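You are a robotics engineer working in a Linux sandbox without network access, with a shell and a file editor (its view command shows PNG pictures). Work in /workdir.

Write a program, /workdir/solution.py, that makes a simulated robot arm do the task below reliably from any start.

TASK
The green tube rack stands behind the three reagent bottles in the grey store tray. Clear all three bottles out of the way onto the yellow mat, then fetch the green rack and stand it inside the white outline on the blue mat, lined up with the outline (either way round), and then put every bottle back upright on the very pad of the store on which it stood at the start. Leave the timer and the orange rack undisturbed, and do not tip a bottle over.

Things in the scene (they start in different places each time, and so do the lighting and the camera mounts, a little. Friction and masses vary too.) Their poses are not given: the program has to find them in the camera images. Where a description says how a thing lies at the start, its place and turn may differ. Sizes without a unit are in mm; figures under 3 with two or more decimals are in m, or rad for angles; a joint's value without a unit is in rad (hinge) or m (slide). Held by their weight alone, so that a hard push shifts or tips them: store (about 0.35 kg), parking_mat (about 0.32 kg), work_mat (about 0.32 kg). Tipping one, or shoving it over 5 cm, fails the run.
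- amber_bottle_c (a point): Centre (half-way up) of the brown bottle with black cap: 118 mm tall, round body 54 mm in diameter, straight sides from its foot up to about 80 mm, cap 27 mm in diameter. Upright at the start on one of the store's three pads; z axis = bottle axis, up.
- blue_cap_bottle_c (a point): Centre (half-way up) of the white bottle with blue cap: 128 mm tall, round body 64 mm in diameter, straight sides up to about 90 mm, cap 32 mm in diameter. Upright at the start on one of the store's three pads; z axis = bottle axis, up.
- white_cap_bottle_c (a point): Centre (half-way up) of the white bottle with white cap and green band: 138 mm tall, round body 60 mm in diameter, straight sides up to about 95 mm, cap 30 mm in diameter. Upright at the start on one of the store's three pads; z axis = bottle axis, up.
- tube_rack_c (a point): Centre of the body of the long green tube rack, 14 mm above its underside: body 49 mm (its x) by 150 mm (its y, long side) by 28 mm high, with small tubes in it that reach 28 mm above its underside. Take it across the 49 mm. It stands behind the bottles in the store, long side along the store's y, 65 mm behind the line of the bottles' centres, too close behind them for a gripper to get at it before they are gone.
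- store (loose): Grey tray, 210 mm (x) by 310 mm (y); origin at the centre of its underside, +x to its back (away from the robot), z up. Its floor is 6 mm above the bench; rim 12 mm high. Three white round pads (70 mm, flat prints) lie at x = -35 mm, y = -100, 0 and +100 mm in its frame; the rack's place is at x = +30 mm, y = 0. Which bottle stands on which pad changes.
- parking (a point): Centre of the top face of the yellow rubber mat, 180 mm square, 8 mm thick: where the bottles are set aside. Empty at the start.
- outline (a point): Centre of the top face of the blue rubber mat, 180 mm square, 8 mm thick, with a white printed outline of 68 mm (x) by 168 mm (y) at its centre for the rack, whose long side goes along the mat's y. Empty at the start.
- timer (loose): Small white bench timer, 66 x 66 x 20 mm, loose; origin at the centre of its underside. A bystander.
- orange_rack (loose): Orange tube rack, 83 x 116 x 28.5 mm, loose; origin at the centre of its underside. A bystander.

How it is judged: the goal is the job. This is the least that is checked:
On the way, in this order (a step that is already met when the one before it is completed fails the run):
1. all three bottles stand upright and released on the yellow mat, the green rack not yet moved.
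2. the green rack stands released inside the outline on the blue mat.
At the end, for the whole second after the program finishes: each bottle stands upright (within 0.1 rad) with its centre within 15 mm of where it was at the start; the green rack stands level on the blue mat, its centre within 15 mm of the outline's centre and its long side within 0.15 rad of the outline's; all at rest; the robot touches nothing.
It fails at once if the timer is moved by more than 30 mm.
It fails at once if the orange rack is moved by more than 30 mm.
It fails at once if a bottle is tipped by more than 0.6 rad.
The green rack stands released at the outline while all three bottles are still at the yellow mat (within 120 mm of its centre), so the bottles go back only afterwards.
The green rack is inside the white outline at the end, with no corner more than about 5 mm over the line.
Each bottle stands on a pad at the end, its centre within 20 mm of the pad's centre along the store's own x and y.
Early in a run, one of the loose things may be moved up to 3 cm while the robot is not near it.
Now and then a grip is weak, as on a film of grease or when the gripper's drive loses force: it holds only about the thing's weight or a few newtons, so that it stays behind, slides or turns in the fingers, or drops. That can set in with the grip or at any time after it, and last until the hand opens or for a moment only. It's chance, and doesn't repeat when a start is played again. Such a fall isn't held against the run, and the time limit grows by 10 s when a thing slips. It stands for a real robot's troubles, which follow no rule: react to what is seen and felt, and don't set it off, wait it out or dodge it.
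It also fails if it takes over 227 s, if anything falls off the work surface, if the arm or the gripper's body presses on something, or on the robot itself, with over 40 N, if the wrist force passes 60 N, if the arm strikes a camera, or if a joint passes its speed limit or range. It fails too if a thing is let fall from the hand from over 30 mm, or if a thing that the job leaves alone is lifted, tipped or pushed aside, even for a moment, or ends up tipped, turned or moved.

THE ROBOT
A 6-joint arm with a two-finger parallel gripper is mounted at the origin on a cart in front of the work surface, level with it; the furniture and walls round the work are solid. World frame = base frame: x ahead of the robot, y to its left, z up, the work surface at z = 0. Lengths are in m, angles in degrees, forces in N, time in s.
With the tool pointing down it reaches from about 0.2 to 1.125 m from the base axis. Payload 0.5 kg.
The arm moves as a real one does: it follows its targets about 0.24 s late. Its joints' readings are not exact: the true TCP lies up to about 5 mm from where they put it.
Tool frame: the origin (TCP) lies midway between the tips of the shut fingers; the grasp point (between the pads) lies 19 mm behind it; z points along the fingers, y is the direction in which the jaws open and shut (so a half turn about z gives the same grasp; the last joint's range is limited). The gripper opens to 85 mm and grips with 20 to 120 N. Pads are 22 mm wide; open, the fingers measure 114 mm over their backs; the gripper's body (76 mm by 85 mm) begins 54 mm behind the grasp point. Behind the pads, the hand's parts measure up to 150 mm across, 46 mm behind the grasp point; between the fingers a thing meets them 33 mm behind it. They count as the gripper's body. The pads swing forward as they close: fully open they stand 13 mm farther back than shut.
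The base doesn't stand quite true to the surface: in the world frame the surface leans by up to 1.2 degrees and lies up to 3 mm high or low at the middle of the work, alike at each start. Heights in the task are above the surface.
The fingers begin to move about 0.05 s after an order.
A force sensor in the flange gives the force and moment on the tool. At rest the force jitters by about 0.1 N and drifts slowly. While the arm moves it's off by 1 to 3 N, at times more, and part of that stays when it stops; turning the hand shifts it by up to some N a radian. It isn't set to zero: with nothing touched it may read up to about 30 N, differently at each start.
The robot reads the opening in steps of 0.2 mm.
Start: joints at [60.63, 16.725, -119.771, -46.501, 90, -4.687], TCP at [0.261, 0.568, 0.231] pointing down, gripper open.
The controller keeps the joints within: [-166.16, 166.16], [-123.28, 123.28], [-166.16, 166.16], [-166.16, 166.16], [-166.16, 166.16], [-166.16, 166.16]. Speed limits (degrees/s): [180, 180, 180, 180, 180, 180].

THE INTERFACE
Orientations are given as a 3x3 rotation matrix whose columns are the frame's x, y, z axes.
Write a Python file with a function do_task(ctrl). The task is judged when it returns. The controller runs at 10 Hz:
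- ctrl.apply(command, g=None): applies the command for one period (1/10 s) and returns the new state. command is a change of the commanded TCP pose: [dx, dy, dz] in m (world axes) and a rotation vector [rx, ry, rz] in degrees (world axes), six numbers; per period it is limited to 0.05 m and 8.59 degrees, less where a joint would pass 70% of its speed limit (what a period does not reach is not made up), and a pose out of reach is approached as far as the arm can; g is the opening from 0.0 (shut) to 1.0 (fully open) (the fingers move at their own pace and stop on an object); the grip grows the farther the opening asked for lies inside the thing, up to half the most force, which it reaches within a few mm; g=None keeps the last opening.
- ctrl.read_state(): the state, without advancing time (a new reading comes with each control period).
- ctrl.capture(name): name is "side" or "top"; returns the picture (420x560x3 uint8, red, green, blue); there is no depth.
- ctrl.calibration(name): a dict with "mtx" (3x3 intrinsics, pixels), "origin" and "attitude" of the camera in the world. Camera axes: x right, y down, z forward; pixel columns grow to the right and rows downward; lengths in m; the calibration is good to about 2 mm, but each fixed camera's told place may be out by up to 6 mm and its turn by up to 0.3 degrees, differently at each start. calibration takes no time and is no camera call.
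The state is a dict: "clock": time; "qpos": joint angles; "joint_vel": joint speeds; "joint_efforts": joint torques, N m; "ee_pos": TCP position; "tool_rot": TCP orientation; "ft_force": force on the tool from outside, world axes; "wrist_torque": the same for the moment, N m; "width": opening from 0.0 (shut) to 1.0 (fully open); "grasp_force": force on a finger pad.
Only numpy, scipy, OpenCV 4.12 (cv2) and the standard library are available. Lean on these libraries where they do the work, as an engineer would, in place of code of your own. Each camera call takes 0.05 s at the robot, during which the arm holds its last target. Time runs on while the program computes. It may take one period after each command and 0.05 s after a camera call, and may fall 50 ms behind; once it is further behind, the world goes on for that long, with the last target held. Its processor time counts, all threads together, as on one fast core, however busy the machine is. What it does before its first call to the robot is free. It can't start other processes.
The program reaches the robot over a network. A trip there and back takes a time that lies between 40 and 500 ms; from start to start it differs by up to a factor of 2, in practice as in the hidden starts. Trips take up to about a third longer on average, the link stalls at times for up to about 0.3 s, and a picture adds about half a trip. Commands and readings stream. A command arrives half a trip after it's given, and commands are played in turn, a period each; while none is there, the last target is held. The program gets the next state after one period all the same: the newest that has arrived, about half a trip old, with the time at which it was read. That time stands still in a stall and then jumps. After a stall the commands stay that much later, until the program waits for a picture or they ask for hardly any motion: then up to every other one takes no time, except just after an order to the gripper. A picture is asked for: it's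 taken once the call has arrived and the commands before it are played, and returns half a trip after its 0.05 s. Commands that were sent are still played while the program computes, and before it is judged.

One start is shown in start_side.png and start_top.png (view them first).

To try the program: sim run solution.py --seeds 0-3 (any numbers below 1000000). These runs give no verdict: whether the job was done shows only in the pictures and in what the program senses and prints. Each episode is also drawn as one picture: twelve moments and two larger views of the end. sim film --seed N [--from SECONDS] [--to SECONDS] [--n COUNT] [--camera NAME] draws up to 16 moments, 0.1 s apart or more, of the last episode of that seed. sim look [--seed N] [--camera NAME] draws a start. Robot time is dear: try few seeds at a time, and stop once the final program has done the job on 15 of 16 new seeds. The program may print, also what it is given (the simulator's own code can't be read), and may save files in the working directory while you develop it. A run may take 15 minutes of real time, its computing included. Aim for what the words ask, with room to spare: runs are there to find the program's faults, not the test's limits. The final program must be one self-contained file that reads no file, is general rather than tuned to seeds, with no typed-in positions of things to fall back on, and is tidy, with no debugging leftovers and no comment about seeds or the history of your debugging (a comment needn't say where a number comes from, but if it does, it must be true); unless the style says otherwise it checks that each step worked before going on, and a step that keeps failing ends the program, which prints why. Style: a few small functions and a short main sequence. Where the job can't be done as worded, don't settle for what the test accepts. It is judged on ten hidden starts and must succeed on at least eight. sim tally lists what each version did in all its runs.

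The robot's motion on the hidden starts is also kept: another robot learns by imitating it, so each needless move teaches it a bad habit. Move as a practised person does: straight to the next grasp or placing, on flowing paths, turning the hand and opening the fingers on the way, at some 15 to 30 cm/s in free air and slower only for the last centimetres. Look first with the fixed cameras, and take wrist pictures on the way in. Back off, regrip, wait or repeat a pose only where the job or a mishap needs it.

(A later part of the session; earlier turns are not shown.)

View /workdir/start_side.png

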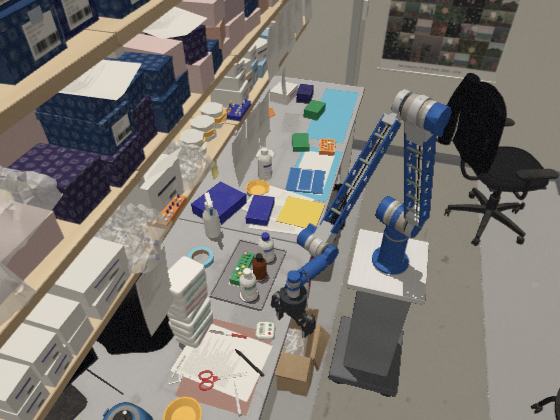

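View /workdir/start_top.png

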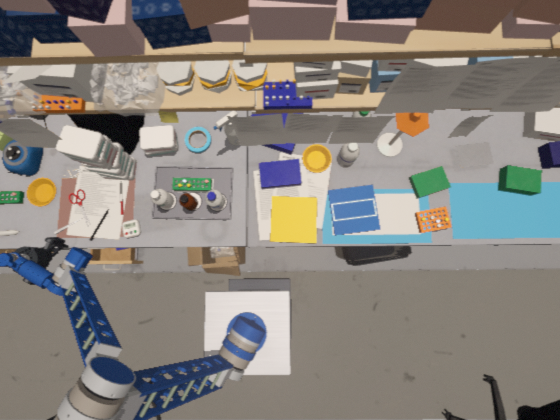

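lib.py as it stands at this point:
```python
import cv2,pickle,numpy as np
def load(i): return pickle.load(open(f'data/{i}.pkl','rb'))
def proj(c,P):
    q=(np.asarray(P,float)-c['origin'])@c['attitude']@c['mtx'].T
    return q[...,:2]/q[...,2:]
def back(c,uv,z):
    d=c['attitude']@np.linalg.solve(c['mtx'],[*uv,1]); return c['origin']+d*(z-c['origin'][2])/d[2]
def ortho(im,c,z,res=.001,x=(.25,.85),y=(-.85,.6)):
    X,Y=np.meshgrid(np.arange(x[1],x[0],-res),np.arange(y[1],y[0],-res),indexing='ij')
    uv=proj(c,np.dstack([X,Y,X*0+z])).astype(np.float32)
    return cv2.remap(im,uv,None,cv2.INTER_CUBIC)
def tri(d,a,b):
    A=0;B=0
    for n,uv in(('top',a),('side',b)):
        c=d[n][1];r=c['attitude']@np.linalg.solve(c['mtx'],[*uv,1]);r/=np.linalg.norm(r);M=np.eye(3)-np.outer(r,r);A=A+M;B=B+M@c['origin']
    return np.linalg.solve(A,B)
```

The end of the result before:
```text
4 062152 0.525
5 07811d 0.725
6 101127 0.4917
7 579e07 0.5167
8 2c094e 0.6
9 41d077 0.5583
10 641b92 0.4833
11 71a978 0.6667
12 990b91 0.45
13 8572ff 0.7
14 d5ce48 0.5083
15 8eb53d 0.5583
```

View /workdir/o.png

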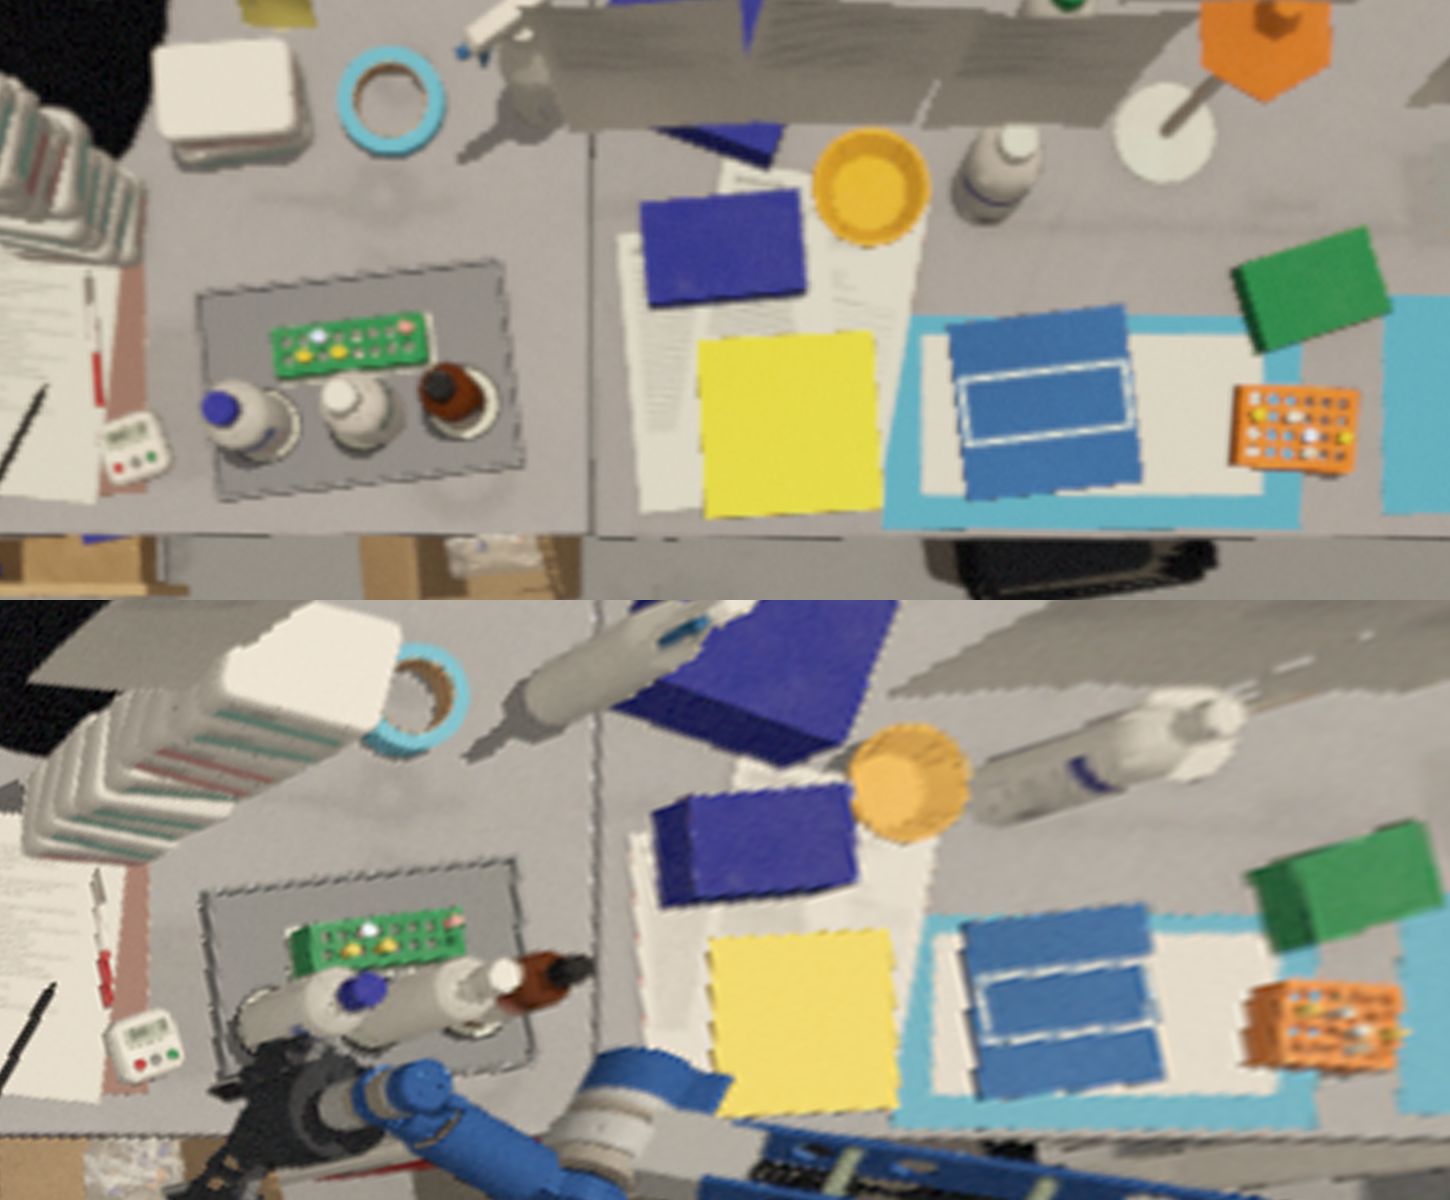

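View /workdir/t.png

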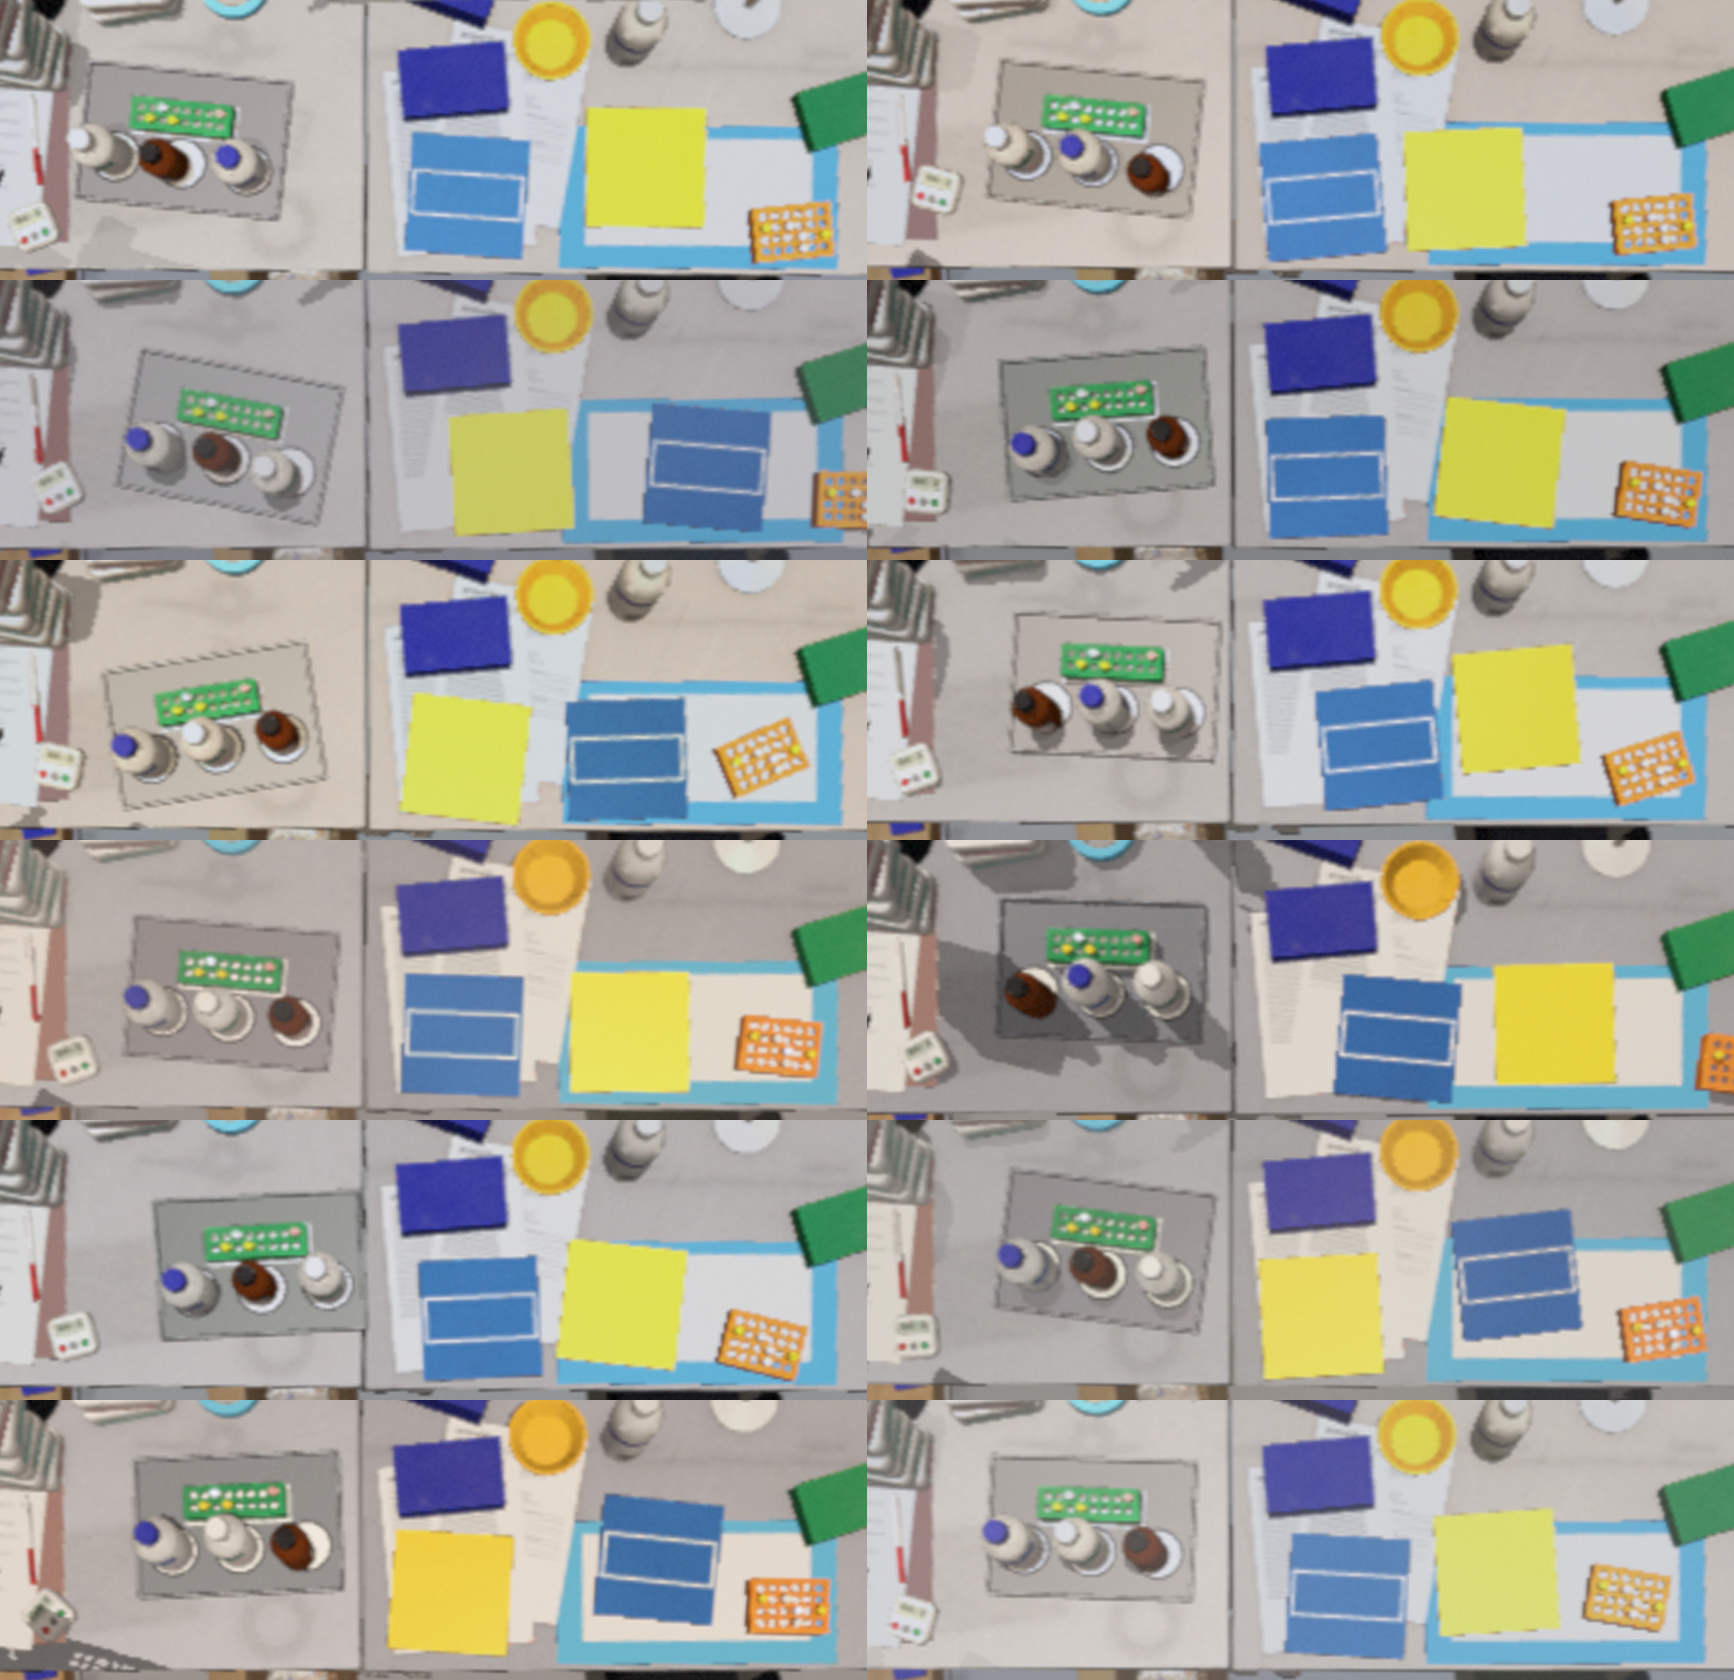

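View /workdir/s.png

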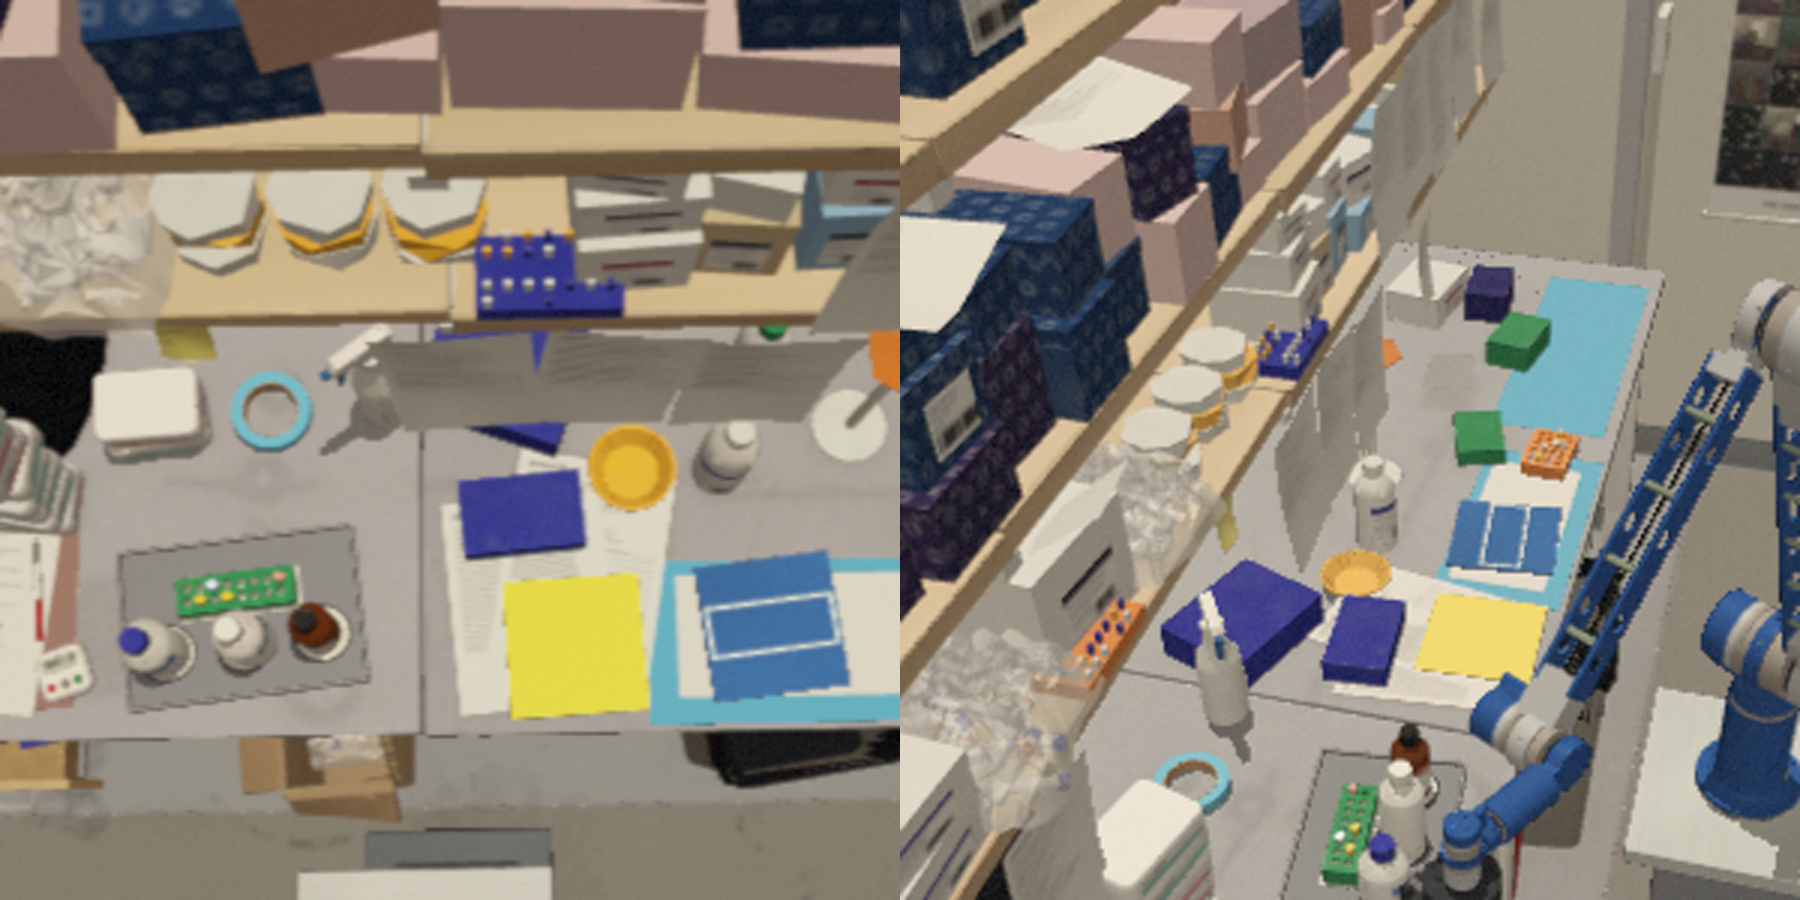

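```bash
cd /workdir; cat > a1.py <<'E'
from lib import *
np.set_printoptions(precision=1,suppress=True,linewidth=200)
d=load(1)
f=lambda a,b:tri(d,(100+(a[0]-1)/3,(a[1]-1)/3),(100+(b[0]-901)/3,(b[1]-1)/3))*1000
print('shelf',f((452,316),(1290,392)),'box',f((584,541),(1405,599)),f((464,550),(1386,664)),'paper',f((400,430),(1303,570)))
print('caps',f((133,641),(1383,845)),f((229,627),(1400,771)),f((306,619),(1411,732)))
# flat static patches: offset of each view vs top of seed 1
P={'pen':((.34,.52),(.50,.68)),'bluepad':((.31,.60),(-1.05,-.86)),'seam':((.55,.70),(-.04,.06))}
def pt(d,c,p):
    g=ortho(*d[c],0,.001,*p).astype(np.float32)
    return (g[...,0]) 
for k,p in list(P.items())[:1]+[('paper',((.575,.70),(-.23,.04))),('pad',((.32,.58),(-.95,-.75)))]:
  for c in('top','side'):
    r=[]
    ref=pt(load(1),c,p)
    for i in range(16):
        try:
            cc,W=cv2.findTransformECC(ref,pt(load(i),c,p),np.eye(2,3,dtype=np.float32),cv2.MOTION_TRANSLATION,(3,100,1e-5),None,9); r.append([-W[1,2],-W[0,2]])
        except: r.append([np.nan]*2)
    r=np.array(r);print(k,c,np.nanmedian(r,0),np.nanstd(r,0));print((r-np.nanmedian(r,0)).T)
E
python3 a1.py
```

```text
shelf [645.  -61.7 496.5] box [ 549.9 -200.8   54.3] [538.  -49.8  56.6] paper [625.3   8.3 263.4]
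caps [421.8 333.5 129.5] [433.8 220.  138. ] [444.3 134.4 120.5]
pen top [ 5.4 -5.8] [4.4 3.6]
[[  4.8  -5.4   4.5  -1.4  -2.4   1.5  -2.   -0.6   0.7   8.    0.6 -10.1   2.1   4.5  -5.4  -1.2]
 [ -0.3   5.8   2.4  -7.4  -3.7  -5.   -4.   -0.9  -3.5   0.3   1.6  -3.5   2.5   1.5   4.9   2. ]]
pen side [1.3 5.8] [4.5 6. ]
[[ -6.1  -1.3   8.8   2.9  -1.    0.9   3.6   1.4  -1.1  -2.1  -0.9  10.    0.9  -5.2   5.1  -5.1]
 [  5.9  -5.8   8.   -7.9   0.5  -1.4   0.1   0.6 -14.    9.8   7.7  -2.3  -0.1  -3.2  -2.6   1.1]]
paper top [ 4.9 -6.4] [4.4 3.2]
[[ 4.1 -4.9  6.   0.4 -7.5 -2.   1.7  2.6 -0.2  7.7 -0.3 -8.4  0.2  5.2 -1.2 -0.5]
 [-1.7  6.4  0.7 -5.5 -0.6 -2.1 -2.3 -0.5 -3.8  0.5  1.3 -1.3  2.5  1.   6.5  2.7]]
paper side [3.1 7. ] [5.8 9.3]
[[ -8.4  -3.1   8.9   3.2  -1.8   1.5   3.    3.6  -1.5  -1.8  -1.9  13.6   4.1  -6.2   6.8  -7.2]
 [ 12.   -7.   12.9 -13.7   5.7   0.1  -2.1   0.3 -17.6  18.1  11.6  -2.9  -0.1  -3.2  -1.6   2.3]]
pad top [ 5.4 -8.6] [4.4 4.4]
[[  0.8  -5.4   4.2   1.7 -10.   -4.3   2.9   4.   -1.9   5.3  -2.1  -8.1  -3.1   3.1   0.8  -0.8]
 [ -2.3   8.6  -0.9  -8.4   3.3   0.8  -6.5  -0.9  -4.1   0.8   3.4  -5.2   4.   -0.8   4.6   2.8]]
pad side [5.4 8.4] [ 6.4 14.9]
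[[ -8.5  -5.4   9.5   0.7  -0.7   1.9  -1.2   4.3  -3.3   2.1  -1.3  14.    5.8  -7.4   8.6  -8.7]
 [ 20.9  -8.4  21.6 -22.5  13.9   4.8  -6.5   0.2 -23.4  30.8  18.1  -7.4  -1.9  -2.   -0.2   6.6]]
```

```bash
cd /workdir; python3 -c "
from lib import *
cv2.imwrite('t.png',np.vstack([np.hstack([ortho(*load(i+j)['top'],.135,.0008,(.35,.55),(.04,.42)) for j in range(4)]) for i in range(0,16,4)])[...,::-1])
for i in range(16):
    o=ortho(*load(i)['top'],.008,.002,(.31,.62),(-.6,.45)); h=cv2.cvtColor(o,cv2.COLOR_RGB2HSV)
    s=''
    for lo,hi in((22,38),(55,82),(101,114),(90,101),(114,130)):
        m=cv2.erode(cv2.inRange(h,(lo,70,50),(hi,255,255)),np.ones((3,3)))>0
        s+=f'{m.sum():5d} '+str(np.percentile(h[m],[5,50,95],axis=0).T.astype(int).tolist() if m.any() else '').replace(' ','')
    print(i,s)
"
```

View /workdir/t.png

```text
0  7671 [[25,25,26],[172,182,184],[234,236,237]]  641 [[67,69,70],[119,143,158],[139,153,158]] 6103 [[106,106,107],[140,157,161],[169,172,176]] 2559 [[97,97,98],[111,119,122],[198,199,201]] 2593 [[119,120,121],[136,147,154],[122,150,160]]
1  7738 [[28,28,28],[162,174,177],[227,229,229]]  771 [[64,67,68],[114,144,159],[125,146,153]] 6058 [[105,105,106],[136,151,155],[156,162,166]] 3343 [[95,95,95],[111,118,121],[190,192,193]] 2878 [[119,120,120],[136,146,154],[125,142,147]]
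2  7848 [[25,26,26],[167,181,186],[229,235,236]]  668 [[66,69,70],[116,143,159],[132,159,170]] 6071 [[107,107,108],[138,159,164],[149,152,156]] 3372 [[96,96,97],[109,121,123],[203,205,206]] 2511 [[119,120,121],[137,149,156],[121,151,170]]
3  7709 [[24,24,25],[144,153,161],[241,245,246]]  664 [[68,70,71],[117,144,160],[138,152,164]] 6216 [[106,107,108],[142,161,165],[166,172,177]] 2732 [[97,98,98],[112,121,124],[198,203,204]] 2731 [[120,120,121],[140,149,156],[130,155,162]]
4  7710 [[30,31,31],[161,171,175],[219,222,223]]  741 [[67,69,70],[117,144,161],[152,172,182]] 6367 [[104,104,105],[133,154,157],[196,199,202]] 3029 [[100,100,100],[130,141,144],[213,214,215]] 3032 [[118,119,120],[147,165,173],[135,160,170]]
5  7551 [[30,31,31],[143,151,157],[218,219,220]]  637 [[66,68,69],[116,140,157],[154,169,181]] 6464 [[105,106,107],[127,153,156],[190,194,198]] 1760 [[100,100,101],[135,144,147],[211,213,214]] 2835 [[118,119,121],[147,168,175],[118,160,169]]
6  7596 [[30,30,30],[129,132,136],[200,201,202]]  583 [[68,69,70],[105,123,134],[145,157,162]] 8961 [[101,108,108],[116,136,144],[156,160,193]] 1989 [[100,101,101],[122,129,136],[191,192,193]] 2604 [[120,120,121],[115,125,134],[140,143,164]]
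7  7628 [[30,30,30],[160,167,172],[207,208,209]]  718 [[67,69,70],[119,148,163],[130,148,158]] 6431 [[106,106,107],[137,161,165],[170,176,181]] 2289 [[99,100,100],[129,142,144],[195,196,198]] 2685 [[119,119,120],[153,167,175],[114,146,156]]
8  7679 [[31,31,31],[144,151,158],[222,224,225]]  679 [[64,67,68],[111,141,155],[151,173,182]] 6442 [[104,105,105],[130,154,158],[162,167,173]] 1915 [[99,99,100],[123,139,143],[211,214,215]] 2803 [[118,119,121],[144,166,174],[121,163,171]]
9  7747 [[28,29,29],[156,167,172],[220,221,222]]  778 [[67,69,70],[118,144,159],[130,166,174]] 6452 [[105,106,107],[134,160,164],[177,181,185]] 2833 [[99,100,100],[123,138,140],[211,213,214]] 2492 [[119,119,120],[146,163,171],[110,159,175]]
10  7651 [[27,28,29],[147,155,164],[233,234,235]]  370 [[64,66,68],[102,117,128],[144,150,159]] 6058 [[106,107,108],[121,133,137],[170,174,177]] 2047 [[96,97,97],[99,108,114],[196,199,200]] 2658 [[121,122,123],[113,124,128],[137,149,154]]
11  7795 [[26,27,27],[169,185,188],[228,230,231]]  665 [[67,69,70],[119,146,162],[109,144,158]] 6126 [[106,107,107],[141,160,164],[157,160,163]] 2226 [[97,97,98],[114,122,124],[197,199,201]] 3058 [[119,120,121],[141,151,158],[115,147,152]]
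12  7609 [[30,30,30],[151,158,162],[224,225,226]]  714 [[68,70,71],[116,145,160],[141,162,175]] 6370 [[105,105,106],[134,160,164],[179,182,185]] 2150 [[99,99,100],[122,136,139],[211,213,215]] 2760 [[119,119,120],[147,162,170],[122,161,169]]
13  7770 [[26,27,28],[139,146,149],[229,232,233]]  557 [[67,68,69],[106,121,132],[143,151,162]] 6086 [[108,108,109],[121,131,136],[157,161,165]] 3271 [[97,98,98],[105,112,116],[199,200,202]] 2445 [[121,122,123],[110,119,127],[149,154,159]]
14  7710 [[24,25,25],[165,177,182],[236,238,239]]  518 [[67,68,70],[119,143,161],[133,148,160]] 6139 [[106,106,107],[138,155,160],[160,163,168]] 3319 [[96,97,97],[109,116,119],[200,202,203]] 2824 [[120,121,122],[137,148,155],[120,147,153]]
15  7611 [[30,31,31],[112,118,125],[220,221,222]]  475 [[66,68,69],[101,115,125],[167,176,189]] 6262 [[106,107,107],[115,128,132],[181,184,187]] 2669 [[100,100,101],[115,121,125],[209,210,211]] 2662 [[119,120,121],[115,124,128],[158,161,175]]
```

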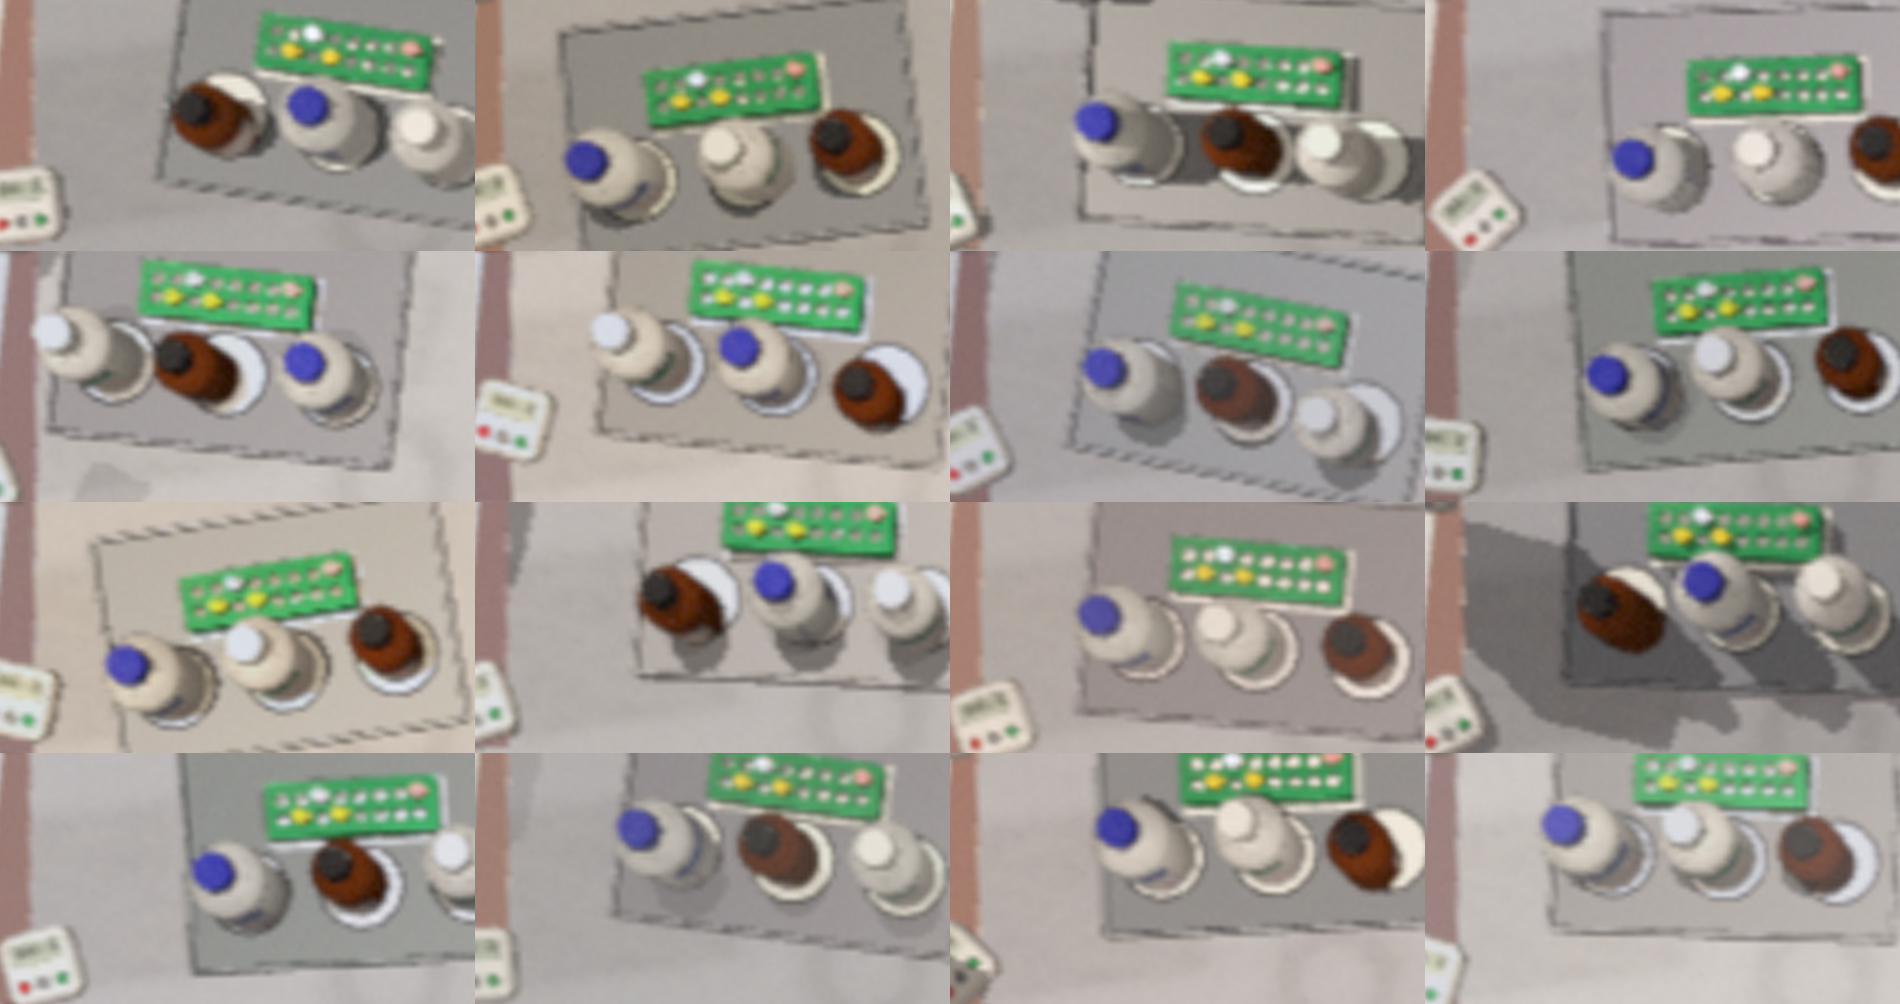

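```bash
cd /workdir; cat > vis.py <<'E'
from collections import namedtuple

import cv2
import numpy as np
from scipy.ndimage import map_coordinates, uniform_filter1d
from scipy.spatial.transform import Rotation

cv2.setNumThreads(1)

FLOOR, MAT = 0.006, 0.008       # heights of the store's floor and of the mats
EDGE = 0.0025                   # an edge is sampled this far to either side


# ---------------------------------------------------------------- shapes

def circle(diameter):
    """Points on a circle and their outward normals, as complex numbers x + iy."""
    normals = np.exp(2j * np.pi * np.arange(24) / 24)
    return normals * diameter / 2, normals


def rectangle(x, y):
    """Points on a rectangle's sides and their outward normals."""
    t = np.linspace(-0.45, 0.45, 16)
    half = np.r_[x / 2 + 1j * y * t, x * t + 1j * y / 2]
    return np.r_[half, -half], np.repeat([1, 1j, -1, -1j], len(t))


# A look: a contour between two heights, the tint in which its inside stands out, and whether it is a thin line.
Look = namedtuple("Look", "contour low high tint line", defaults=[False])
LOOKS = {
    "amber bottle": Look(circle(0.027), 0.108, 0.125, lambda r, g, b: -np.maximum(r, b)),
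    "blue-cap bottle": Look(circle(0.032), 0.118, 0.135, lambda r, g, b: b - g),
    "white-cap bottle": Look(circle(0.030), 0.145, 0.145, lambda r, g, b: np.minimum(r, b) / 2 + b / 2),
    "rack": Look(rectangle(0.049, 0.150), 0.007, 0.035, lambda r, g, b: g - np.maximum(r, b)),
    "yellow mat": Look(rectangle(0.18, 0.18), 0, MAT, lambda r, g, b: g - b),
    "outline": Look(rectangle(0.068, 0.168), MAT, MAT, lambda r, g, b: r, True),
    "store": Look(rectangle(0.206, 0.306), 0.009, 0.009, lambda r, g, b: -g, True),
}
HUES = {"rack": (55, 82), "yellow mat": (21, 38), "outline": (103, 114)}


def ortho(view, z):
    pass

def sample(view, plane, xy, z):
    """Values of an image plane at the world points (xy, z)."""
    cal = view[1]
    points = np.stack(np.broadcast_arrays(xy.real, xy.imag, z), -1)
    u, v, w = np.moveaxis((points - cal["origin"]) @ (cal["attitude"] @ cal["mtx"].T), -1, 0)
    return cv2.remap(plane, np.float32(u / w), np.float32(v / w), cv2.INTER_LINEAR)


def fit(view, name, xy, yaw=0.0, reach=0.01, turn=0.0):
    look = LOOKS[name]
    points, normals = look.contour
    plane = look.tint(*cv2.split(np.float32(view[0])))
    sight = (xy - complex(*view[1]["origin"][:2])) * np.exp(-1j * yaw) + points
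    z = np.where((sight / normals).real > 0, look.high, look.low)
    for step in (0.003, 0.001, 0.0003):
        n, m = round(reach / step), round(turn / (10 * step))
        dx, dy, dyaw = step * np.mgrid[-n:n + 1, -n:n + 1, -m:m + 1].reshape(3, -1, 1)
        xys, yaws = xy + dx + 1j * dy, yaw + 10 * dyaw
        at = lambda out: sample(view, plane, xys + np.exp(1j * yaws) * (points + out * normals), z)
        rise = at(0) - (at(2*EDGE) + at(-2*EDGE)) / 2 if look.line else at(-EDGE) - at(EDGE)
        scores = np.arcsinh(rise / 8).mean(1)
        best = scores.argmax()
        xy, yaw, reach, turn = xys[best, 0], yaws[best, 0], step, min(turn, 10 * step)
    return xy, yaw, scores[best]


def blob(view, name, size):
    x, y = np.mgrid[0.2:0.8:0.003, -0.8:0.8:0.003]
    hsv = cv2.cvtColor(sample(view, view[0], x + 1j * y, LOOKS[name].high), cv2.COLOR_RGB2HSV)
    mask = cv2.inRange(hsv, (HUES[name][0], 70, 50), (HUES[name][1], 255, 255))
    mask = cv2.morphologyEx(mask, cv2.MORPH_OPEN, np.ones((1, 1) if name=='rack' else (3,3)))
    mask = cv2.morphologyEx(mask, cv2.MORPH_CLOSE, np.ones((5, 5)))
    found = []
    for contour in cv2.findContours(mask, cv2.RETR_EXTERNAL, cv2.CHAIN_APPROX_SIMPLE)[0]:
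        j, i = contour[:, 0].T
        centre, sides, angle = cv2.minAreaRect(np.float32([x[i, j], y[i, j]]).T)
        yaw = np.radians((angle + 90 * (sides[0] > sides[1]) + 90) % 180 - 90)
        found.append((np.abs(np.sort(sides) - size).sum(), complex(*centre), yaw))
    return min(found, key=lambda f: f[0])
E
cat > a2.py <<'E'
from lib import *; from vis import *; import time
f=lambda r:f'({r[0].real*1e3:.1f},{r[0].imag*1e3:.1f},{np.degrees(r[1]):.1f}|{r[2]:.2f})'
g=lambda c:f'({c.real*1e3:.1f},{c.imag*1e3:.1f})'
ims=[]
for i in range(16):
    d=load(i);v=d['top'];R={};t=time.process_time();s=''
    for n,sz in(('rack',(.049,.15)),('yellow mat',(.18,.18)),('outline',(.18,.18))):
        e,xy,yaw=blob(v,n,sz)
        R[n]=max((fit(v,n,xy,yaw+k,.009,.06) for k in ((0,np.pi/2) if n=='outline' else (0,))),key=lambda r:r[2]); s+=f' {n[:4]} {e*1e3:.0f} '+f(R[n])
    xy,yaw,_=R['rack'];R['store']=S=fit(v,'store',xy-.03*np.exp(1j*yaw),yaw,.036,.09)
    s+=' store'+f(S)+g((xy-S[0])/np.exp(1j*S[1]))+'\n    '
    for n in list(LOOKS)[:3]:
        R[n]=r=fit(v,n,S[0],0,.15); loc=(r[0]-S[0])/np.exp(1j*S[1])+.035
        q=fit(d['side'],n,r[0],0,.03)
        s+=f' {n[:4]}'+g(loc)+f'{r[2]:.2f} side'+g(q[0]-r[0])+f'{q[2]:.2f}'
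        o=fit(v,n,.42-.25j,0,.2); s+=f' fp {o[2]:.2f}'
    q=fit(d['side'],'rack',xy,yaw,.03); s+=' rack'+g(q[0]-xy)
    print(i,s,round(time.process_time()-t,2))
    im=cv2.resize(v[0],None,fx=3,fy=3,interpolation=cv2.INTER_CUBIC)
    for n,r in R.items():
        p=r[0]+np.exp(1j*r[1])*LOOKS[n].contour[0]
        for u in proj(v[1],np.c_[p.real,p.imag,p.real*0+LOOKS[n].high]): cv2.circle(im,tuple(np.int32(np.round(u*3+1))),1,(255,0,0),-1)
    ims.append(im[470:770,380:1280,::-1])
cv2.imwrite('t.png',np.vstack([np.hstack(ims[i:i+2]) for i in range(4,16,2)]))
E
python3 a2.py
```

View /workdir/t.png

```text
0  rack 0 (534.2,167.7,-7.9|1.95) yell 1 (446.6,-407.4,1.5|3.02) outl 6 (425.3,-138.6,1.9|1.50) store(500.2,168.5,-8.5|1.18)(33.8,4.2)
     ambe(-13.3,95.6)2.11 side(-13.0,23.4)2.40 fp 1.52 blue(1.3,2.5)2.53 side(-13.7,21.0)2.53 fp 1.38 whit(-3.9,-89.7)2.25 side(-14.0,18.6)2.31 fp 1.85 rack(-15.0,15.0) 0.22
1  rack 1 (500.5,245.1,6.7|2.03) yell 2 (424.9,-189.1,-87.0|2.89) outl 8 (446.9,-449.8,6.5|1.49) store(467.4,238.3,6.6|1.14)(33.7,3.0)
     ambe(0.1,-96.3)2.22 side(0.7,-1.7)2.45 fp 1.50 blue(1.7,100.8)2.47 side(0.3,1.6)2.59 fp 1.45 whit(-1.5,-11.2)2.32 side(-0.3,-2.3)2.90 fp 1.84 rack(-0.3,-5.3) 0.19
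2  rack 1 (515.0,203.2,-3.3|2.00) yell 4 (435.1,-130.7,87.6|2.97) outl 5 (496.8,-468.0,175.2|1.83) store(480.8,200.3,-3.9|1.39)(34.0,5.3)
     ambe(2.1,1.8)1.97 side(-0.3,22.4)2.66 fp 1.66 blue(1.2,103.7)2.46 side(0.7,19.0)2.79 fp 1.46 whit(-4.3,-81.8)2.29 side(1.0,22.3)1.92 fp 1.96 rack(0.3,15.7) 0.19
3  rack 4 (503.9,165.3,1.9|2.01) yell 3 (426.3,-164.6,-84.4|2.82) outl 2 (467.7,-410.7,173.7|2.12) store(470.2,162.0,1.7|0.97)(33.8,2.3)
     ambe(2.1,-96.1)2.09 side(-0.3,4.0)2.84 fp 1.55 blue(-7.6,96.6)2.51 side(0.0,6.3)2.51 fp 1.46 whit(-5.2,-5.8)2.25 side(0.0,3.3)2.83 fp 1.83 rack(0.7,0.6) 0.19
4  rack 1 (540.3,272.4,-6.0|1.93) yell 3 (468.8,-416.7,-0.6|2.98) outl 6 (426.0,-157.0,175.9|1.40) store(506.5,271.5,-6.2|1.11)(33.5,4.5)
     ambe(-3.5,12.2)2.52 side(0.3,16.7)2.17 fp 1.78 blue(1.4,-96.2)2.66 side(1.7,14.0)2.27 fp 1.44 whit(1.2,101.6)2.47 side(0.3,14.7)2.76 fp 1.90 rack(-1.3,10.6) 0.19
5  rack 2 (542.2,206.3,-5.2|1.94) yell 2 (436.1,-345.2,-87.8|2.93) outl 5 (424.4,-139.6,4.9|1.39) store(508.3,205.4,-5.6|0.99)(33.6,4.2)
     ambe(-17.0,-91.8)2.30 side(0.0,13.0)2.77 fp 1.84 blue(1.2,3.0)2.53 side(0.0,11.3)2.43 fp 1.48 whit(1.5,100.9)2.32 side(-1.0,13.3)3.00 fp 1.91 rack(-2.3,6.7) 0.2
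6  rack 2 (515.2,201.2,-10.7|1.75) yell 4 (431.4,-215.9,-86.2|2.80) outl 9 (438.3,-508.9,175.4|1.57) store(482.0,203.1,-10.9|1.39)(33.0,4.3)
     ambe(-0.1,2.4)2.00 side(1.0,14.0)2.43 fp 1.34 blue(-6.4,91.4)2.31 side(1.0,11.3)2.73 fp 1.30 whit(-12.7,-87.6)2.05 side(0.7,11.3)2.09 fp 1.72 rack(1.0,6.7) 0.2
7  rack 1 (535.1,194.0,4.5|1.76) yell 1 (445.8,-397.5,83.5|3.07) outl 5 (425.1,-145.6,1.8|1.41) store(501.2,188.6,4.1|1.30)(34.2,2.9)
     ambe(-0.1,-94.9)2.02 side(-1.0,10.3)2.68 fp 1.54 blue(-6.9,92.2)2.48 side(-0.7,10.7)2.45 fp 1.50 whit(1.1,2.4)2.45 side(-1.0,9.0)2.94 fp 1.86 rack(-1.7,6.0) 0.2
8  rack 1 (501.7,234.5,9.7|2.00) yell 3 (421.7,-147.7,83.2|2.91) outl 3 (420.7,-388.2,1.3|1.69) store(468.8,225.1,8.6|1.28)(33.9,4.4)
     ambe(2.5,-96.6)2.29 side(-3.7,-2.3)2.40 fp 1.72 blue(2.3,103.3)2.58 side(-3.3,-1.0)2.35 fp 1.59 whit(2.4,3.2)2.50 side(-4.0,-2.0)2.73 fp 1.98 rack(-1.7,-5.7) 0.21
9  rack 2 (561.1,178.3,-2.1|2.02) yell 3 (496.4,-422.6,5.2|2.93) outl 3 (441.9,-218.3,6.0|1.88) store(527.1,175.4,-2.6|1.47)(33.8,4.5)
     ambe(-13.7,100.6)2.37 side(-12.0,26.6)2.15 fp 1.67 blue(-3.6,6.6)2.54 side(-10.3,23.6)2.19 fp 1.45 whit(-8.8,-91.4)2.31 side(-8.3,24.3)1.43 fp 1.82 rack(-11.7,19.7) 0.21
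10  rack 5 (519.7,201.0,-4.1|1.95) yell 6 (431.5,-393.2,-89.8|2.93) outl 8 (427.5,-148.7,177.6|1.44) store(486.4,201.6,-4.9|0.79)(33.2,2.3)
     ambe(40.3,-79.1)2.17 side(21.9,-4.4)1.09 fp 1.43 blue(1.1,99.8)2.25 side(-4.0,20.0)2.10 fp 1.29 whit(0.2,0.7)2.01 side(-3.4,18.3)2.23 fp 1.76 rack(-5.4,14.0) 0.2
11  rack 2 (555.5,199.3,0.2|1.81) yell 0 (443.7,-479.7,-89.1|2.98) outl 5 (422.7,-238.4,175.1|1.55) store(520.8,195.5,-2.0|1.30)(34.5,5.1)
     ambe(44.5,-90.7)1.92 side(13.3,-2.0)1.16 fp 1.62 blue(3.0,3.6)2.44 side(17.7,10.0)2.25 fp 1.36 whit(5.0,-94.1)2.34 side(19.0,6.0)1.27 fp 2.06 rack(17.7,5.0) 0.2
12  rack 1 (533.1,162.3,4.0|1.92) yell 1 (442.8,-381.4,83.7|2.98) outl 5 (422.2,-163.9,2.9|1.50) store(499.4,155.2,3.1|1.31)(34.0,5.3)
     ambe(-0.4,5.5)2.24 side(1.3,6.7)2.44 fp 1.54 blue(-2.7,99.8)2.52 side(0.3,7.3)2.48 fp 1.51 whit(1.5,-94.6)2.29 side(-0.3,5.6)1.96 fp 1.83 rack(-1.3,4.0) 0.21
13  rack 3 (553.4,190.6,-6.7|1.85) yell 1 (425.6,-130.3,3.0|2.82) outl 5 (486.0,-423.0,6.2|1.64) store(520.3,191.4,-7.3|1.19)(32.9,3.4)
     ambe(0.6,1.2)1.98 side(-12.0,6.7)2.45 fp 1.31 blue(-7.3,97.1)2.27 side(-12.0,5.7)2.58 fp 1.34 whit(0.3,-96.9)2.23 side(-13.0,4.4)2.05 fp 1.74 rack(-13.4,2.4) 0.22
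14  rack 1 (562.8,194.8,3.5|1.82) yell 4 (430.8,-125.6,86.2|2.86) outl 4 (479.5,-436.0,174.9|1.70) store(529.6,161.9,1.6|0.83)(34.2,31.9)
     ambe(-8.0,-57.8)2.20 side(6.0,2.7)2.70 fp 1.60 blue(1.0,129.0)2.48 side(7.3,3.3)2.58 fp 1.44 whit(3.2,30.2)2.29 side(4.4,0.7)2.76 fp 1.83 rack(7.0,-3.0) 0.21
15  rack 4 (558.1,213.1,-1.2|1.73) yell 2 (461.3,-392.7,-86.3|2.74) outl 7 (425.6,-175.9,176.5|1.21) store(524.4,211.0,-1.8|1.25)(33.6,3.1)
     ambe(-3.0,-88.9)2.00 side(-6.3,9.4)2.74 fp 1.63 blue(1.9,101.0)2.28 side(-6.3,10.3)2.65 fp 1.28 whit(2.2,2.0)2.33 side(-7.7,8.0)2.84 fp 1.75 rack(-8.0,4.0) 0.21
```

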